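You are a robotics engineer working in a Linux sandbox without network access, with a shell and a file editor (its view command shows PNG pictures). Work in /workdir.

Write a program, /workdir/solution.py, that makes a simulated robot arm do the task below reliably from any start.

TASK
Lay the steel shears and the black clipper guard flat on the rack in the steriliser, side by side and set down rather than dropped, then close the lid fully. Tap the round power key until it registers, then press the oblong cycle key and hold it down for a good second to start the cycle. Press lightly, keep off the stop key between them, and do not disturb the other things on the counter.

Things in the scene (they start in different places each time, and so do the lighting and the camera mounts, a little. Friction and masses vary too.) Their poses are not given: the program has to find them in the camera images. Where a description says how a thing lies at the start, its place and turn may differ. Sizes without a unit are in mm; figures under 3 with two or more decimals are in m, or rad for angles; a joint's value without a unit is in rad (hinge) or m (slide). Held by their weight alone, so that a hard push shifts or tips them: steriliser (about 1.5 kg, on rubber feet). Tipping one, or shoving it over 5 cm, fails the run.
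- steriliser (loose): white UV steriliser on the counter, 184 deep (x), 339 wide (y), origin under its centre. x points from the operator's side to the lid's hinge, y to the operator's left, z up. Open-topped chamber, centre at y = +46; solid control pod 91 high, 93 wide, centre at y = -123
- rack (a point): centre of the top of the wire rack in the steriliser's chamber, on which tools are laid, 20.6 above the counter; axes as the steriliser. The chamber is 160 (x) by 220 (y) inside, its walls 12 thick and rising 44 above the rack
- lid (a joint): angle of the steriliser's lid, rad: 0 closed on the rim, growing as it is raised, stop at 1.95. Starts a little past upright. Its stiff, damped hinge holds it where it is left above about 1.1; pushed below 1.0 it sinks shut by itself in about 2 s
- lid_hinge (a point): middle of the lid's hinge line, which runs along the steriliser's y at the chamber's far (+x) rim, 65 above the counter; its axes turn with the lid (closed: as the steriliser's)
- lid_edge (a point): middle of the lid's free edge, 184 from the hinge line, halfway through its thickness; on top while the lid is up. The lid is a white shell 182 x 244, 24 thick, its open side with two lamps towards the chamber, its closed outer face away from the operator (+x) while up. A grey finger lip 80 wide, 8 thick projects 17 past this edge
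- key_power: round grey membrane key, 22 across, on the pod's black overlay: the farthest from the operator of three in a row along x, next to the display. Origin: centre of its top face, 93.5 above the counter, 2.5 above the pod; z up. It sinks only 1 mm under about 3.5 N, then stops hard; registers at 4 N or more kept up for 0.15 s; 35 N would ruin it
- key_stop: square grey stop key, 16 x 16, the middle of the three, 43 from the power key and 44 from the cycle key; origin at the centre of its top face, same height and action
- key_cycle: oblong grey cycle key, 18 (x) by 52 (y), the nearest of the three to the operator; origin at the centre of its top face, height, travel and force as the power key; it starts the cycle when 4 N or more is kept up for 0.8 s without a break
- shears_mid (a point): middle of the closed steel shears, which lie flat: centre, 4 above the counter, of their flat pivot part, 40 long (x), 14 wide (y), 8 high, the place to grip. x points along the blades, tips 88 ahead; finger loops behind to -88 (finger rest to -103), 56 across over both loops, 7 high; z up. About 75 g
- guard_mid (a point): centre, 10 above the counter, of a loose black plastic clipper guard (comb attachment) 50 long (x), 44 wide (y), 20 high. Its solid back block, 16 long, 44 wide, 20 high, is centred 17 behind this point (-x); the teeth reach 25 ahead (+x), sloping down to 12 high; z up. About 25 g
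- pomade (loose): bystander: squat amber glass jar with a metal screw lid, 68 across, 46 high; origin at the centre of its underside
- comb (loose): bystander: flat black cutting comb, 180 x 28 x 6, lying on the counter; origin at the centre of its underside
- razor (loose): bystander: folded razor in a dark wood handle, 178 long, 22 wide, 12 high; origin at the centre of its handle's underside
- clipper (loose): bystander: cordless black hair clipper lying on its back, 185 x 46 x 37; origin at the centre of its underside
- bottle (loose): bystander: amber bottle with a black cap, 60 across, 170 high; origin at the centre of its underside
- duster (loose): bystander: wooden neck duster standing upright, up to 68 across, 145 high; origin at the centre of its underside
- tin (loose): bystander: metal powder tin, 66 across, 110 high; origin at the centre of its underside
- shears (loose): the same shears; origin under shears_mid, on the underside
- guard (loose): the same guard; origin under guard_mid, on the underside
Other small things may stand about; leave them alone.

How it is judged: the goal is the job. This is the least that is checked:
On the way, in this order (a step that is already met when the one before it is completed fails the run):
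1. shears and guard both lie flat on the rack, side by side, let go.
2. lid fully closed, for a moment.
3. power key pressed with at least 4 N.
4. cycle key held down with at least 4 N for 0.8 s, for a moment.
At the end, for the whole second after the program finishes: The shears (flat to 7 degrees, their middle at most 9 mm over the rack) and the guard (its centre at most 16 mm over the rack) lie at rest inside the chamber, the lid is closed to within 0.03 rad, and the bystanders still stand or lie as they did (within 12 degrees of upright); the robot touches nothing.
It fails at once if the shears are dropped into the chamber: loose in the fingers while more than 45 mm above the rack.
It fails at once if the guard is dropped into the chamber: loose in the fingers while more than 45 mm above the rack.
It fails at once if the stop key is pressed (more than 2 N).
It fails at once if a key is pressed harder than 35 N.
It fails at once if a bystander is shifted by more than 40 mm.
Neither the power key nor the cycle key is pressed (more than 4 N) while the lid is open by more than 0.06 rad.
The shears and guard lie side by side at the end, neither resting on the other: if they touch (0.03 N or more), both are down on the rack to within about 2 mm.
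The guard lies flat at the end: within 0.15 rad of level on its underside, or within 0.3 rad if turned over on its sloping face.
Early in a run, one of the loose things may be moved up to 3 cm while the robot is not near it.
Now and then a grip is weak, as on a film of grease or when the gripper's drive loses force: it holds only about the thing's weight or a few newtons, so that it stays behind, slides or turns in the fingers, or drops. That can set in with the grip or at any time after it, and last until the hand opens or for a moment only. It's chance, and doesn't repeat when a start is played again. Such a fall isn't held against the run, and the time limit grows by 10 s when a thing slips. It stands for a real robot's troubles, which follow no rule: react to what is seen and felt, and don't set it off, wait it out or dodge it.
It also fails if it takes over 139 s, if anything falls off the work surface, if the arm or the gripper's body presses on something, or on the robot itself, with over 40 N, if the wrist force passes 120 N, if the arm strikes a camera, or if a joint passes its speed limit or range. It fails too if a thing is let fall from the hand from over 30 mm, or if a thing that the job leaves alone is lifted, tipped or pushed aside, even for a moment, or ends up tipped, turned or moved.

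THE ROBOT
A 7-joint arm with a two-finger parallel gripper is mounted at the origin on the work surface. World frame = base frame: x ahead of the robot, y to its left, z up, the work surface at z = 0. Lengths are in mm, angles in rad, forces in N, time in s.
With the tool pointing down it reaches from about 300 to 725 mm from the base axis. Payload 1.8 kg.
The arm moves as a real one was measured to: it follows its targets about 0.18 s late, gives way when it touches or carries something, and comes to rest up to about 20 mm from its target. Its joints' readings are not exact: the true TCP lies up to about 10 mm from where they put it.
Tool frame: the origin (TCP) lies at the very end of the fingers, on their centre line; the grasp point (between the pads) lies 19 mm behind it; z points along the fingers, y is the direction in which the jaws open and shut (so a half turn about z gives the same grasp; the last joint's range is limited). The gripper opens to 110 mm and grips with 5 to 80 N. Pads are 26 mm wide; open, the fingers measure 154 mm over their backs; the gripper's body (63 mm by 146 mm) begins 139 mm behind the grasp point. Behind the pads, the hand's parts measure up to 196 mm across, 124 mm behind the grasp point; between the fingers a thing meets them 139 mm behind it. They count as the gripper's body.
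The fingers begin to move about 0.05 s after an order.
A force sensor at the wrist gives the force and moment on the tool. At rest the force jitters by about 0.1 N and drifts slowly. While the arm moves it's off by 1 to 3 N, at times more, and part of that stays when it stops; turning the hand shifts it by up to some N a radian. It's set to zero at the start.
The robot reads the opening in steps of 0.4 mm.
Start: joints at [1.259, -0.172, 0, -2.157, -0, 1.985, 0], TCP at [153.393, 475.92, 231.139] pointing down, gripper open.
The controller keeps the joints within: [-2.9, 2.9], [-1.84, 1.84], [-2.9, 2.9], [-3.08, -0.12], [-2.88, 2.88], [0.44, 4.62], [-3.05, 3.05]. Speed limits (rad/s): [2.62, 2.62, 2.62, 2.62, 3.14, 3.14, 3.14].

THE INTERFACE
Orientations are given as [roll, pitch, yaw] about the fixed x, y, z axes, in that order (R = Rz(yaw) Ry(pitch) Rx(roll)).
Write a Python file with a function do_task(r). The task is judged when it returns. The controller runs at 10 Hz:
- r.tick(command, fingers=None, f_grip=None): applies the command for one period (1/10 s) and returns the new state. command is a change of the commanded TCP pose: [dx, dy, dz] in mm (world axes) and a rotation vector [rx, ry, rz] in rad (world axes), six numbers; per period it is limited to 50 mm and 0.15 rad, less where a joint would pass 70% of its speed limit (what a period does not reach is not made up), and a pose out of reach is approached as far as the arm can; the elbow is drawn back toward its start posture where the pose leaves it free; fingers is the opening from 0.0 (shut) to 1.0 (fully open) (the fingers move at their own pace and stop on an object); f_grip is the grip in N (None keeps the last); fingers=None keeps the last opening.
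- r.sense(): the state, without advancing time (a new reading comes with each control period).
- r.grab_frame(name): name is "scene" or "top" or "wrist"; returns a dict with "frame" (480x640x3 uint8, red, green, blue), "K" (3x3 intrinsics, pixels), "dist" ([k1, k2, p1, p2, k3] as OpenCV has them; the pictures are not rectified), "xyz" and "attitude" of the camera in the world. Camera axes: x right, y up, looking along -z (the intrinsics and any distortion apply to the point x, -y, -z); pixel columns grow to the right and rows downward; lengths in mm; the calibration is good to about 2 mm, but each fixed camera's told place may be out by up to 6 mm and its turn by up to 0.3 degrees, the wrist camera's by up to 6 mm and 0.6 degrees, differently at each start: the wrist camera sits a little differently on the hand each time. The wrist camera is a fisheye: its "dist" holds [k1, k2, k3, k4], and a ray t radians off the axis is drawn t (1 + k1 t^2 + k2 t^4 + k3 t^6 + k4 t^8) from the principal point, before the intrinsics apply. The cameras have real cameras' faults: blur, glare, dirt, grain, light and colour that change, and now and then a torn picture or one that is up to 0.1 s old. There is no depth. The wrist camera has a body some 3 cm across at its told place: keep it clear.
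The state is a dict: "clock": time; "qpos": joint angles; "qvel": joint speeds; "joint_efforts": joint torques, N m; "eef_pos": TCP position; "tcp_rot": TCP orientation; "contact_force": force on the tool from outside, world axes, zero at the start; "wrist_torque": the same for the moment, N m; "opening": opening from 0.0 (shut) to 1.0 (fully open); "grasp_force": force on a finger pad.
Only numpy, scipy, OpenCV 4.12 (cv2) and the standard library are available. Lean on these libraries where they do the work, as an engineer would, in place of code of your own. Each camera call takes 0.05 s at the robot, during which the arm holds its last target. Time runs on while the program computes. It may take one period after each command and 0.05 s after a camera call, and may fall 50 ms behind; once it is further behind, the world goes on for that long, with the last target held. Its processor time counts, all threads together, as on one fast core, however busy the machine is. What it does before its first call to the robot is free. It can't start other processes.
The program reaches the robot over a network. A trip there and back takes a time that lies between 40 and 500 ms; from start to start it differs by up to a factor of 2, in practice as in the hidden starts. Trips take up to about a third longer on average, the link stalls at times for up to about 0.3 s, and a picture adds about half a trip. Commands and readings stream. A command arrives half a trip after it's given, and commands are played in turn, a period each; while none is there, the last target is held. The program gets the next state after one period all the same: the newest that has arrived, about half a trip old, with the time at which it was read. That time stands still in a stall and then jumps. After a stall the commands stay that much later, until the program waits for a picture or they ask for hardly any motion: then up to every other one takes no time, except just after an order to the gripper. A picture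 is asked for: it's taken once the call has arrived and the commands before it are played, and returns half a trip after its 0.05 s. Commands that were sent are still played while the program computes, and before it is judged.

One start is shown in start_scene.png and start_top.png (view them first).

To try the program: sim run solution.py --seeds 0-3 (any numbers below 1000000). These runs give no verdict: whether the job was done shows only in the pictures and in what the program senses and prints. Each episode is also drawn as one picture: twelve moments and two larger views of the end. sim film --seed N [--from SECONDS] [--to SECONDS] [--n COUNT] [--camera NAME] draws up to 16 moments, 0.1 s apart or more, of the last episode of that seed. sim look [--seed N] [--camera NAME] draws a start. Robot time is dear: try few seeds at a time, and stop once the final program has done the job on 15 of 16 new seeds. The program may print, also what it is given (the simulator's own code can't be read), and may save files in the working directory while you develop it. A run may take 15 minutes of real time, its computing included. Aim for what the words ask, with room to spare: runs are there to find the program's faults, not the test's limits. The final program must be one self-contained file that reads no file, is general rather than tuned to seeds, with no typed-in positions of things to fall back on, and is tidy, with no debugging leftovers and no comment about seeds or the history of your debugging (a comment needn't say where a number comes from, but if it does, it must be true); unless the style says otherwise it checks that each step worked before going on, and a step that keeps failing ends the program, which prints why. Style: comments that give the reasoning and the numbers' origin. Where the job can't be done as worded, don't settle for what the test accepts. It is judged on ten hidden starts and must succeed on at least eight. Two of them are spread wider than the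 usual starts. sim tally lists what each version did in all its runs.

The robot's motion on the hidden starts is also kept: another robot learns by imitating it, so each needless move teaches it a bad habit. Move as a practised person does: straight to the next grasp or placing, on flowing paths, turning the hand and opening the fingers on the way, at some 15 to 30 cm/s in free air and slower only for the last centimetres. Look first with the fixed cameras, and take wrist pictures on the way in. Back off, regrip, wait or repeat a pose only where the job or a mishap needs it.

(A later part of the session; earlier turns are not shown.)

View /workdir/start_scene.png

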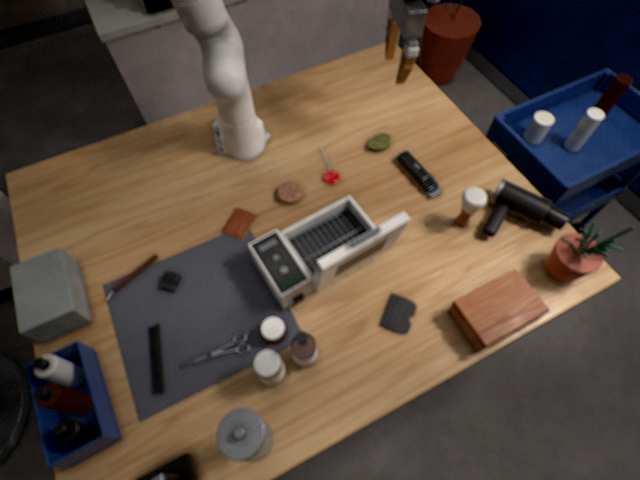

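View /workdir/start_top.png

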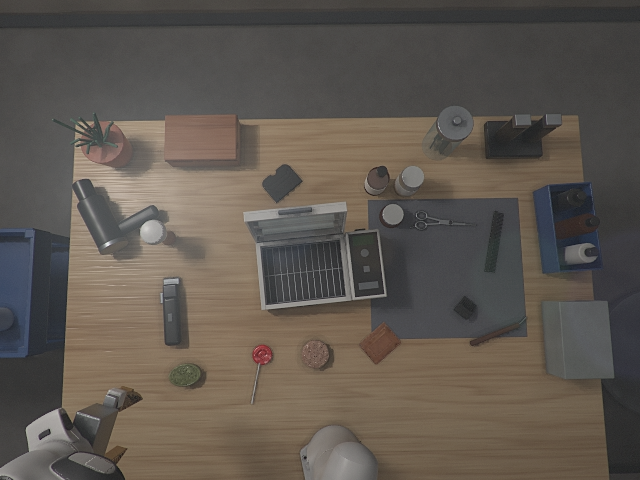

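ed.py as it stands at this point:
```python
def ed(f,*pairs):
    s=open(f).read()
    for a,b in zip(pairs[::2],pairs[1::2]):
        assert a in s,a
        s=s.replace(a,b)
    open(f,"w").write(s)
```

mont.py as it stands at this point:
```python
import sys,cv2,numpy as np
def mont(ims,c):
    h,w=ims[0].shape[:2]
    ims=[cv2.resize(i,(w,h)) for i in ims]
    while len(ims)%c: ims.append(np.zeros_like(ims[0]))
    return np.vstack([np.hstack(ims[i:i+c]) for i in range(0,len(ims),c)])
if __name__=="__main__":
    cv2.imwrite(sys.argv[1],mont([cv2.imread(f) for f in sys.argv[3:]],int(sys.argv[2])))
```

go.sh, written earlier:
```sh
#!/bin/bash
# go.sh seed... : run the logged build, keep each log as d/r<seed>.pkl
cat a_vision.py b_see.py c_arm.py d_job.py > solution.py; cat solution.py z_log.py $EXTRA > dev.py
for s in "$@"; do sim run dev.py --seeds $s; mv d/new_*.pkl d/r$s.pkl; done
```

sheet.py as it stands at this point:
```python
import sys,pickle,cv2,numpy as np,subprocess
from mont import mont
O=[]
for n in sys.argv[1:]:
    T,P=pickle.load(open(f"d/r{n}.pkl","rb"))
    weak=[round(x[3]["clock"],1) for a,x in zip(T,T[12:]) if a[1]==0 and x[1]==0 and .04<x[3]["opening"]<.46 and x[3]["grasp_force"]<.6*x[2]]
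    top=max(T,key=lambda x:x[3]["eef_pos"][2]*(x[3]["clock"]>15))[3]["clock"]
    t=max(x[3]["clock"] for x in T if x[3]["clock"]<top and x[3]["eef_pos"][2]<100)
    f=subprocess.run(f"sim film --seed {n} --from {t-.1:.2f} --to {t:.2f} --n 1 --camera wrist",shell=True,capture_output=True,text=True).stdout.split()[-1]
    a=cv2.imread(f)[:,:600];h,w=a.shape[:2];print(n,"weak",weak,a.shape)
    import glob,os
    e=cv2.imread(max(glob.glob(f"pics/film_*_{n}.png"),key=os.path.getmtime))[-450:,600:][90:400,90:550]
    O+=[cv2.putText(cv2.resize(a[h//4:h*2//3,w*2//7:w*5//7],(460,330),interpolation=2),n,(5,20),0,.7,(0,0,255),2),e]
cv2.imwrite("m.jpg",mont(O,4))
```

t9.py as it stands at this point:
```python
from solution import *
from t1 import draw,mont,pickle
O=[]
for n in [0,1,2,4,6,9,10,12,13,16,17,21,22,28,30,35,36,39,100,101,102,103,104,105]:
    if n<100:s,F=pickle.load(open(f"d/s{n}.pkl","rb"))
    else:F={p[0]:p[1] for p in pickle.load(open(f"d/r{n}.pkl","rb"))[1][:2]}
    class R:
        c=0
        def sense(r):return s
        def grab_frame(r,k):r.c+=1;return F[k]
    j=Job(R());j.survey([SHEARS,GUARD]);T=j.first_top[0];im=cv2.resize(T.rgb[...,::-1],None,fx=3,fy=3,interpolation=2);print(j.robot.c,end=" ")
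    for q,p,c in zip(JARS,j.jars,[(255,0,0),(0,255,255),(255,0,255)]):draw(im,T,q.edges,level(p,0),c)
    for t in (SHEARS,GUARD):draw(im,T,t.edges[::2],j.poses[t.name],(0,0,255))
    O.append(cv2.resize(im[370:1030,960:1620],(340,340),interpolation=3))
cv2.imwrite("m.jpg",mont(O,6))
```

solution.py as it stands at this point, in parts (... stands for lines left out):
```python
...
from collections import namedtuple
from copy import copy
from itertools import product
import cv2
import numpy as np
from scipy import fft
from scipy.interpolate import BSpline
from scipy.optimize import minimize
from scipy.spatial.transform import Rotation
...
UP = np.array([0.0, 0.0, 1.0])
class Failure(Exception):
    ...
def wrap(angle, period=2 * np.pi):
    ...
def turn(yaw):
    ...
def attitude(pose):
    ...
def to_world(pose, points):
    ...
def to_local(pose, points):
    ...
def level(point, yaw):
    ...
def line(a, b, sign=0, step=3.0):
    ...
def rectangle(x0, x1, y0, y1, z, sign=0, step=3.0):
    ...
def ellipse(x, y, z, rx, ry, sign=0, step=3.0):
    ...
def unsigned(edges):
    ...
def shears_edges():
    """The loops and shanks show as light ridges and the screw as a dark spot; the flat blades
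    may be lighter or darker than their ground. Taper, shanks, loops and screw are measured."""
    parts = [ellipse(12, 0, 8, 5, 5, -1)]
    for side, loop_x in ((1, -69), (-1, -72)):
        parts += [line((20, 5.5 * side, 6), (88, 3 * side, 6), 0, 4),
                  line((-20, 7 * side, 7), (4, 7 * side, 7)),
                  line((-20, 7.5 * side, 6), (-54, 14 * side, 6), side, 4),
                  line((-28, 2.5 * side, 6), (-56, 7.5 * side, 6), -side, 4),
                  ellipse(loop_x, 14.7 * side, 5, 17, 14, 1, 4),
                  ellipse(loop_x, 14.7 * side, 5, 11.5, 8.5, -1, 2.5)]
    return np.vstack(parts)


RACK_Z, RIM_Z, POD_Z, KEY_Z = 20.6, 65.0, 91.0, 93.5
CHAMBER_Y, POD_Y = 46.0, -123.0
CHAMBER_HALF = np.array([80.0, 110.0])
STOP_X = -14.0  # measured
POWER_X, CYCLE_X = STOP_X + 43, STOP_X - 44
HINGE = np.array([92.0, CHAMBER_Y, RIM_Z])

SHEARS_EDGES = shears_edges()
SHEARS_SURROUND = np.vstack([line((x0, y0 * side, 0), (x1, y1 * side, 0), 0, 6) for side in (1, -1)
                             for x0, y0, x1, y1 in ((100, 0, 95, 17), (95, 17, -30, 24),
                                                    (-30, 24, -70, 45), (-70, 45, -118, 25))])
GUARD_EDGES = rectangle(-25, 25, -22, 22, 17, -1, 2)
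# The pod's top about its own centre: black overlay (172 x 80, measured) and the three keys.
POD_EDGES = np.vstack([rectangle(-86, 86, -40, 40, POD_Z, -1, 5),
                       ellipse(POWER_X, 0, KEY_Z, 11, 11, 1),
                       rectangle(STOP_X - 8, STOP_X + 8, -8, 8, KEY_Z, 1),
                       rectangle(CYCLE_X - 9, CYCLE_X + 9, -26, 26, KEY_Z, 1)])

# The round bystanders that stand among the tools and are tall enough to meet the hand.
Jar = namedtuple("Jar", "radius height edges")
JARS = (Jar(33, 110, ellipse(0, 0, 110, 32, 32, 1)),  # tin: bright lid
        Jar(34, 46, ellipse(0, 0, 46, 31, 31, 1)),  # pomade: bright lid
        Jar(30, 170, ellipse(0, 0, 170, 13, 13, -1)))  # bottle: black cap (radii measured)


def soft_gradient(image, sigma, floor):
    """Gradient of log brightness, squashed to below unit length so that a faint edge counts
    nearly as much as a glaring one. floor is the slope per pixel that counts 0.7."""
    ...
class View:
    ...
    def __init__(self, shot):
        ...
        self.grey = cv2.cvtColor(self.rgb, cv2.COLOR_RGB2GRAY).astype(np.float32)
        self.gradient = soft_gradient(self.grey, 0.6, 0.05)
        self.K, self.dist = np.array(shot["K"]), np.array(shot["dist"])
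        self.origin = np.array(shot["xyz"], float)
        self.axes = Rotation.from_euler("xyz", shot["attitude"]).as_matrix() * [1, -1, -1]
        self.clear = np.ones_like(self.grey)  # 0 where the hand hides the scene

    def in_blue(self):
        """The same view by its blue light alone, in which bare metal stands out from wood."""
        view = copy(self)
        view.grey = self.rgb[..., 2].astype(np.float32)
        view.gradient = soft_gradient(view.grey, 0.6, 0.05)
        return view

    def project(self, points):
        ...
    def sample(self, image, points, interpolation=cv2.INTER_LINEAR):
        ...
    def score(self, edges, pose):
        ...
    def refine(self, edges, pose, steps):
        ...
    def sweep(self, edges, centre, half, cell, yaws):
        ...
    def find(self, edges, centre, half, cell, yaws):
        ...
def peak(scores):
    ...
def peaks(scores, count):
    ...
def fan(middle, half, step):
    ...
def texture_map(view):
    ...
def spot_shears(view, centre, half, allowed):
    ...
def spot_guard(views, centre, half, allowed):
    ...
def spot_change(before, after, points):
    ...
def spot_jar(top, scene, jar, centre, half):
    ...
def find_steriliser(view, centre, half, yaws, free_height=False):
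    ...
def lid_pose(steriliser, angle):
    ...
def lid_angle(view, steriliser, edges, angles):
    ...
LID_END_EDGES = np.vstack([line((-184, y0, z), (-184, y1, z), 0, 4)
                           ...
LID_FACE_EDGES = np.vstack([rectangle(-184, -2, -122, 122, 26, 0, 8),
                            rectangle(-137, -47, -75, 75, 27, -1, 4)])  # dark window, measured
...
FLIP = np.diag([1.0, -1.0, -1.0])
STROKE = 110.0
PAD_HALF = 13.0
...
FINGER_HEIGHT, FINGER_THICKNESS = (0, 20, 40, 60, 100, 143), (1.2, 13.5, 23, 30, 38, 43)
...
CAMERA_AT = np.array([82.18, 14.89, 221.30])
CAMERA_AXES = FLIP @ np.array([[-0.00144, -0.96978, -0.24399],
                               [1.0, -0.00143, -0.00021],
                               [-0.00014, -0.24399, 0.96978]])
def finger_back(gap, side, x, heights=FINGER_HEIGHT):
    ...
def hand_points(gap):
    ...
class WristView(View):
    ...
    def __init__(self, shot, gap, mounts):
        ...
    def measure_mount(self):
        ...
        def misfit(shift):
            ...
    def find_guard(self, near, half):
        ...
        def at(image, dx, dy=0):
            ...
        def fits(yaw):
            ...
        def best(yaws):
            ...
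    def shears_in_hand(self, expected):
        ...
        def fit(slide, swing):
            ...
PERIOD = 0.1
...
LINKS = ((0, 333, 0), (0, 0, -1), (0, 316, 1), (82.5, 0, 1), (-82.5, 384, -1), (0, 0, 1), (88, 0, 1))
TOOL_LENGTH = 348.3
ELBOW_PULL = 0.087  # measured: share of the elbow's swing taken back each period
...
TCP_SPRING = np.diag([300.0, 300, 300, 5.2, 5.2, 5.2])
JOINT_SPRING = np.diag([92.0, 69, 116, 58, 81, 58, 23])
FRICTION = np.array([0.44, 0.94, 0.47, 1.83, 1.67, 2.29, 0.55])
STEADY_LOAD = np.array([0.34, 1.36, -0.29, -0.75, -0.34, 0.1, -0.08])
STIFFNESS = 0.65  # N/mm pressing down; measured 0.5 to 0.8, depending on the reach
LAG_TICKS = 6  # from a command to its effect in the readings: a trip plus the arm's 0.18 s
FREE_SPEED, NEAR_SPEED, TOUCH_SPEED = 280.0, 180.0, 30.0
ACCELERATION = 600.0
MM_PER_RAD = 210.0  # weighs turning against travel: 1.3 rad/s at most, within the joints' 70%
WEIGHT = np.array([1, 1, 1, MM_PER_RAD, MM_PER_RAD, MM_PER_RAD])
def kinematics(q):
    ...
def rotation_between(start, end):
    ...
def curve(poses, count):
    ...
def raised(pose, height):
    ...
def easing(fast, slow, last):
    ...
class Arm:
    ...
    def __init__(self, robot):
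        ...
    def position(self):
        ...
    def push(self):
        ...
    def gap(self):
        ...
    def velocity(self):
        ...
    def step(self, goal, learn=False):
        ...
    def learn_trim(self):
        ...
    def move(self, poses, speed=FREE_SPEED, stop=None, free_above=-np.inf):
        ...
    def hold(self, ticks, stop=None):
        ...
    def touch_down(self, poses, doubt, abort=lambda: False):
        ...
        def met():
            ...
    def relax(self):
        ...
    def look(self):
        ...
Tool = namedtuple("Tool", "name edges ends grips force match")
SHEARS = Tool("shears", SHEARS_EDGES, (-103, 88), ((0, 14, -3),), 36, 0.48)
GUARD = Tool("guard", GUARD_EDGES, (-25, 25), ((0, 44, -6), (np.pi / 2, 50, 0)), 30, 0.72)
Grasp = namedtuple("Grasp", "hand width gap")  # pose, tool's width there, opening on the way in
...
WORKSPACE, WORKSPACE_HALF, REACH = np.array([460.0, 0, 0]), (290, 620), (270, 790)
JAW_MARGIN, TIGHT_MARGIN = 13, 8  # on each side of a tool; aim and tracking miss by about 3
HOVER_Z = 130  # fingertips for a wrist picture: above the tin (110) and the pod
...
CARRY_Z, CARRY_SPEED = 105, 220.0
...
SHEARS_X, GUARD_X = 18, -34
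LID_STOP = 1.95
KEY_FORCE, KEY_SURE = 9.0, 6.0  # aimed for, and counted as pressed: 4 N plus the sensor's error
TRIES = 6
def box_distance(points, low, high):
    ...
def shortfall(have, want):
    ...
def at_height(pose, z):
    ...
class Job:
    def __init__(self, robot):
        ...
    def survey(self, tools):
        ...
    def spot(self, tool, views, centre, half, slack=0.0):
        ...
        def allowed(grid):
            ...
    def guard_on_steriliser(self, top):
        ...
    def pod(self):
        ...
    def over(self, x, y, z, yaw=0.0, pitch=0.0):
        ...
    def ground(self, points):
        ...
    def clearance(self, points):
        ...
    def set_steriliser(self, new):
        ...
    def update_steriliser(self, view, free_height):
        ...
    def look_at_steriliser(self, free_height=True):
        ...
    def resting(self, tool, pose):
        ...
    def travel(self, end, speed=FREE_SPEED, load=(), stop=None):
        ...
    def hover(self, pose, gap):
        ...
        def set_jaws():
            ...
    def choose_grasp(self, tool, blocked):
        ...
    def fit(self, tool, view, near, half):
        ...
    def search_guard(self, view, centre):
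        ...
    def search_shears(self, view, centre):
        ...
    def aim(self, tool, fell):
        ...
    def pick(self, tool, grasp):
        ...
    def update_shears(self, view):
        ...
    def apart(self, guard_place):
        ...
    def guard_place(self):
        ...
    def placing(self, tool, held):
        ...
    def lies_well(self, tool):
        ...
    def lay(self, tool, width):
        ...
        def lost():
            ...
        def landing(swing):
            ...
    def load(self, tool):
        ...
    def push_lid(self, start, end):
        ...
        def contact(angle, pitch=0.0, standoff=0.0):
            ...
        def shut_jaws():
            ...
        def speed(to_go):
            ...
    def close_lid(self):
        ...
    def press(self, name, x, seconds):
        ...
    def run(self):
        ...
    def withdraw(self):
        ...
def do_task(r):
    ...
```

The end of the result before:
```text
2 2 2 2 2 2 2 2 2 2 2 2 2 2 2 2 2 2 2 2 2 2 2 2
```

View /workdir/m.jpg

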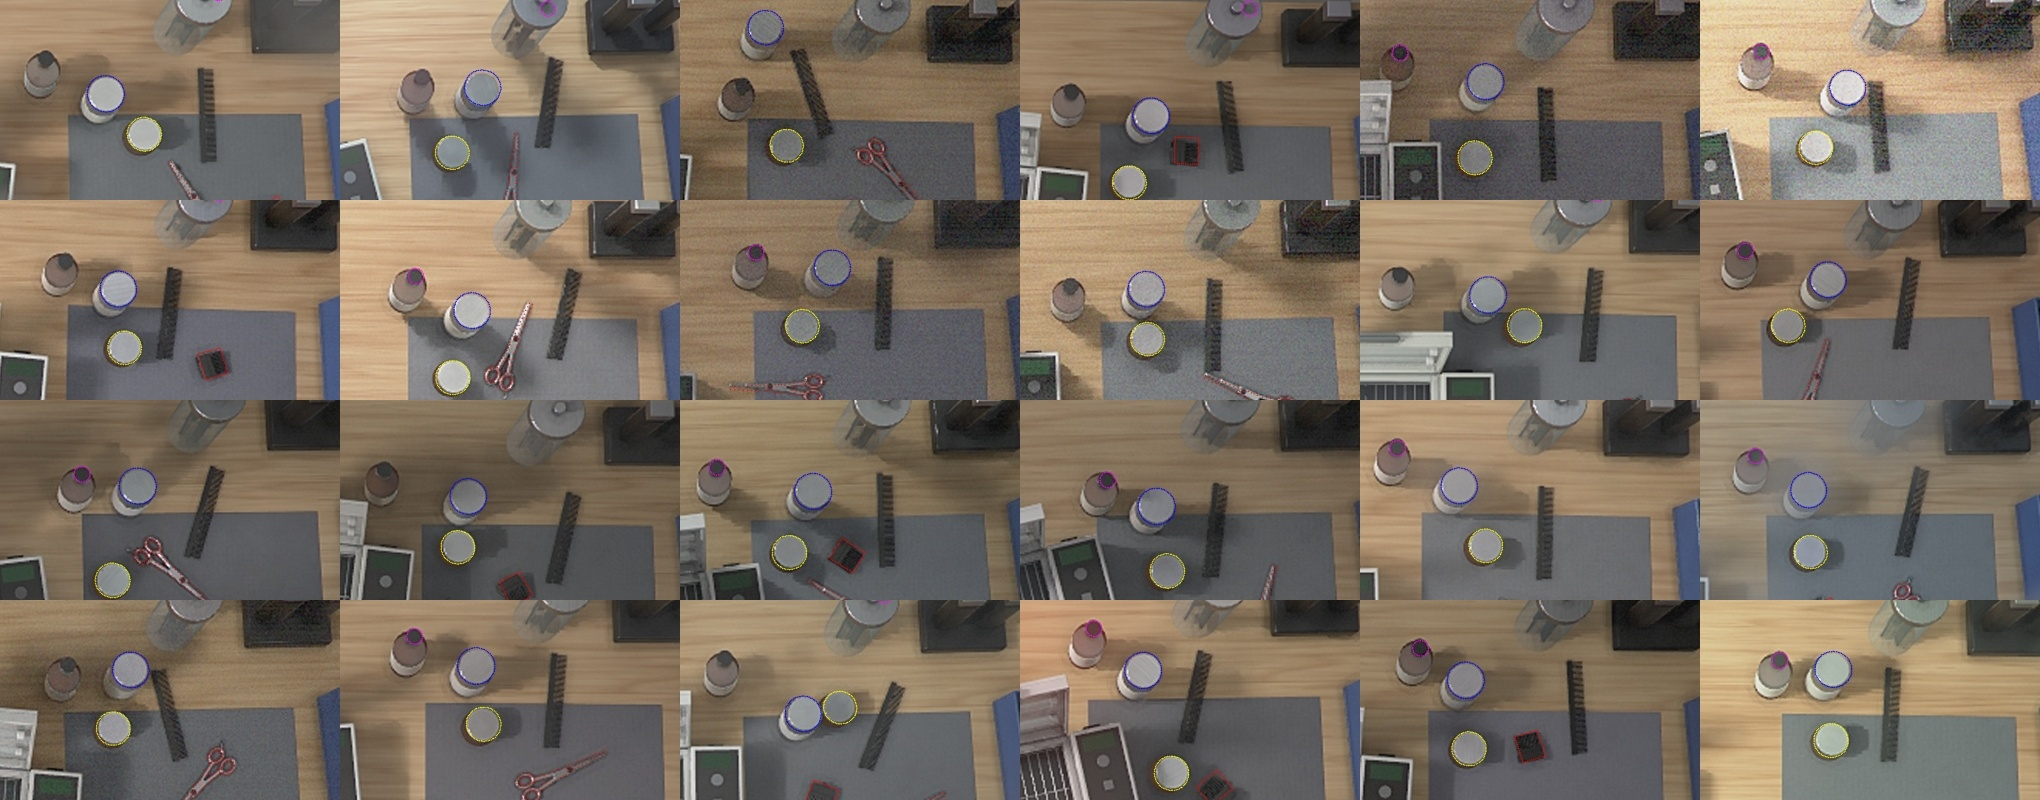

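```bash
cd /workdir; python3 - <<'E'
from ed import ed
ed("a_vision.py","def in_blue(self):","def in_colour(self, channel):","The same view by its blue light alone, in which bare metal stands out from wood.","The same view by one colour channel alone.","self.rgb[..., 2].astype","self.rgb[..., channel].astype",
'''meet the hand.
Jar = namedtuple("Jar", "radius height edges")''','''meet the hand.
# Against wood, bare metal stands out best in blue light and black in red.
RED, BLUE = 0, 2
Jar = namedtuple("Jar", "radius height channel edges")''',"Jar(33, 110,","Jar(33, 110, BLUE,","Jar(34, 46,","Jar(34, 46, BLUE,","Jar(30, 170,","Jar(30, 170, RED,")
ed("b_see.py","in_blue()","in_colour(jar.channel)");ed("d_job.py","in_blue()","in_colour(jar.channel)")
E
./go.sh; sed -i 's/print(j.robot.c,end=" ")/print(j.jars[2][:2].round(),end=" ")/' t9.py; python3 t9.py; echo
cat > fin.py <<'E'
import sys,re,subprocess,cv2,numpy as np
from mont import mont
sh=lambda c:subprocess.run(c,shell=True,capture_output=True,text=True).stdout
o=sh(f"sim run solution.py --seeds {sys.argv[1]}");print("\n".join(l for l in o.split("\n") if "drawn" not in l and "printed" not in l));O=[]
for n,t in re.findall(r"seed (\d+): \w+ \(([\d.]+) s",o):
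    t=float(t)-12.2
    a=cv2.imread(sh(f"sim film --seed {n} --from {t-.1:.2f} --to {t:.2f} --n 1 --camera wrist").split()[-1])[:,:600]
    b=cv2.imread(sh(f"sim film --seed {n} --from 0 --to 0.1 --n 1 --camera top").split()[-1])[:,:600]
    e=cv2.imread(re.search(rf"seed {n} drawn, picture: (\S+)",o)[1])[-450:,600:]
    d=np.dstack([cv2.cvtColor(x,cv2.COLOR_BGR2GRAY) for x in (e,e,b)])[90:400,90:550]
    O+=[cv2.putText(cv2.resize(a[140:330,170:440],(480,335),interpolation=2),n,(5,20),0,.7,(0,0,255),2),d]
cv2.imwrite("m.jpg",mont(O,4))
E
python3 fin.py 200-207
```

View /workdir/m.jpg

```text
[763. -56.] [ 726. -108.] [723. -83.] [715. -41.] [779. -45.] [785. -80.] [743. -86.] [733. -98.] [777. -95.] [721. -52.] [721. -12.] [790. -63.] [729. -97.] [758. -26.] [749. -42.] [ 727. -110.] [772. -53.] [769. -78.] [ 747. -112.] [776. -72.] [773. -62.] [785. -96.] [766. -74.] [760. -81.] 
seed 200: ran (43.13 s, 1.02 s of it while the program computed)
  peaks (forces smoothed over 0.04 s; joint_speed as a share of its limit): {'wrist_N': 12.62, 'joint_speed': 0.46}
    Tools laid on the rack, lid shut, power and cycle keys pressed.
seed 201: ran (42.88 s, 1.0 s of it while the program computed)
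  peaks (forces smoothed over 0.04 s; joint_speed as a share of its limit): {'wrist_N': 14.01, 'joint_speed': 0.46}
    Tools laid on the rack, lid shut, power and cycle keys pressed.
seed 202: ran (50.93 s, 1.68 s of it while the program computed)
  peaks (forces smoothed over 0.04 s; joint_speed as a share of its limit): {'wrist_N': 12.74, 'joint_speed': 0.47}
    The guard: not under the hand, searching the whole counter.
    Tools laid on the rack, lid shut, power and cycle keys pressed.
seed 203: ran (42.11 s, 1.01 s of it while the program computed)
  peaks (forces smoothed over 0.04 s; joint_speed as a share of its limit): {'wrist_N': 12.67, 'joint_speed': 0.41}
    Tools laid on the rack, lid shut, power and cycle keys pressed.
seed 204: ran (43.47 s, 1.0 s of it while the program computed)
  peaks (forces smoothed over 0.04 s; joint_speed as a share of its limit): {'wrist_N': 13.69, 'joint_speed': 0.45}
    Tools laid on the rack, lid shut, power and cycle keys pressed.
seed 205: ran (43.02 s, 0.96 s of it while the program computed)
  peaks (forces smoothed over 0.04 s; joint_speed as a share of its limit): {'wrist_N': 13.44, 'joint_speed': 0.46}
    Tools laid on the rack, lid shut, power and cycle keys pressed.
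seed 206: ran (40.7 s, 0.89 s of it while the program computed)
  peaks (forces smoothed over 0.04 s; joint_speed as a share of its limit): {'wrist_N': 12.62, 'joint_speed': 0.44}
    Tools laid on the rack, lid shut, power and cycle keys pressed.
seed 207: ran (40.42 s, 0.99 s of it while the program computed)
  peaks (forces smoothed over 0.04 s; joint_speed as a share of its limit): {'wrist_N': 14.02, 'joint_speed': 0.46}
    Tools laid on the rack, lid shut, power and cycle keys pressed.
8 run
```

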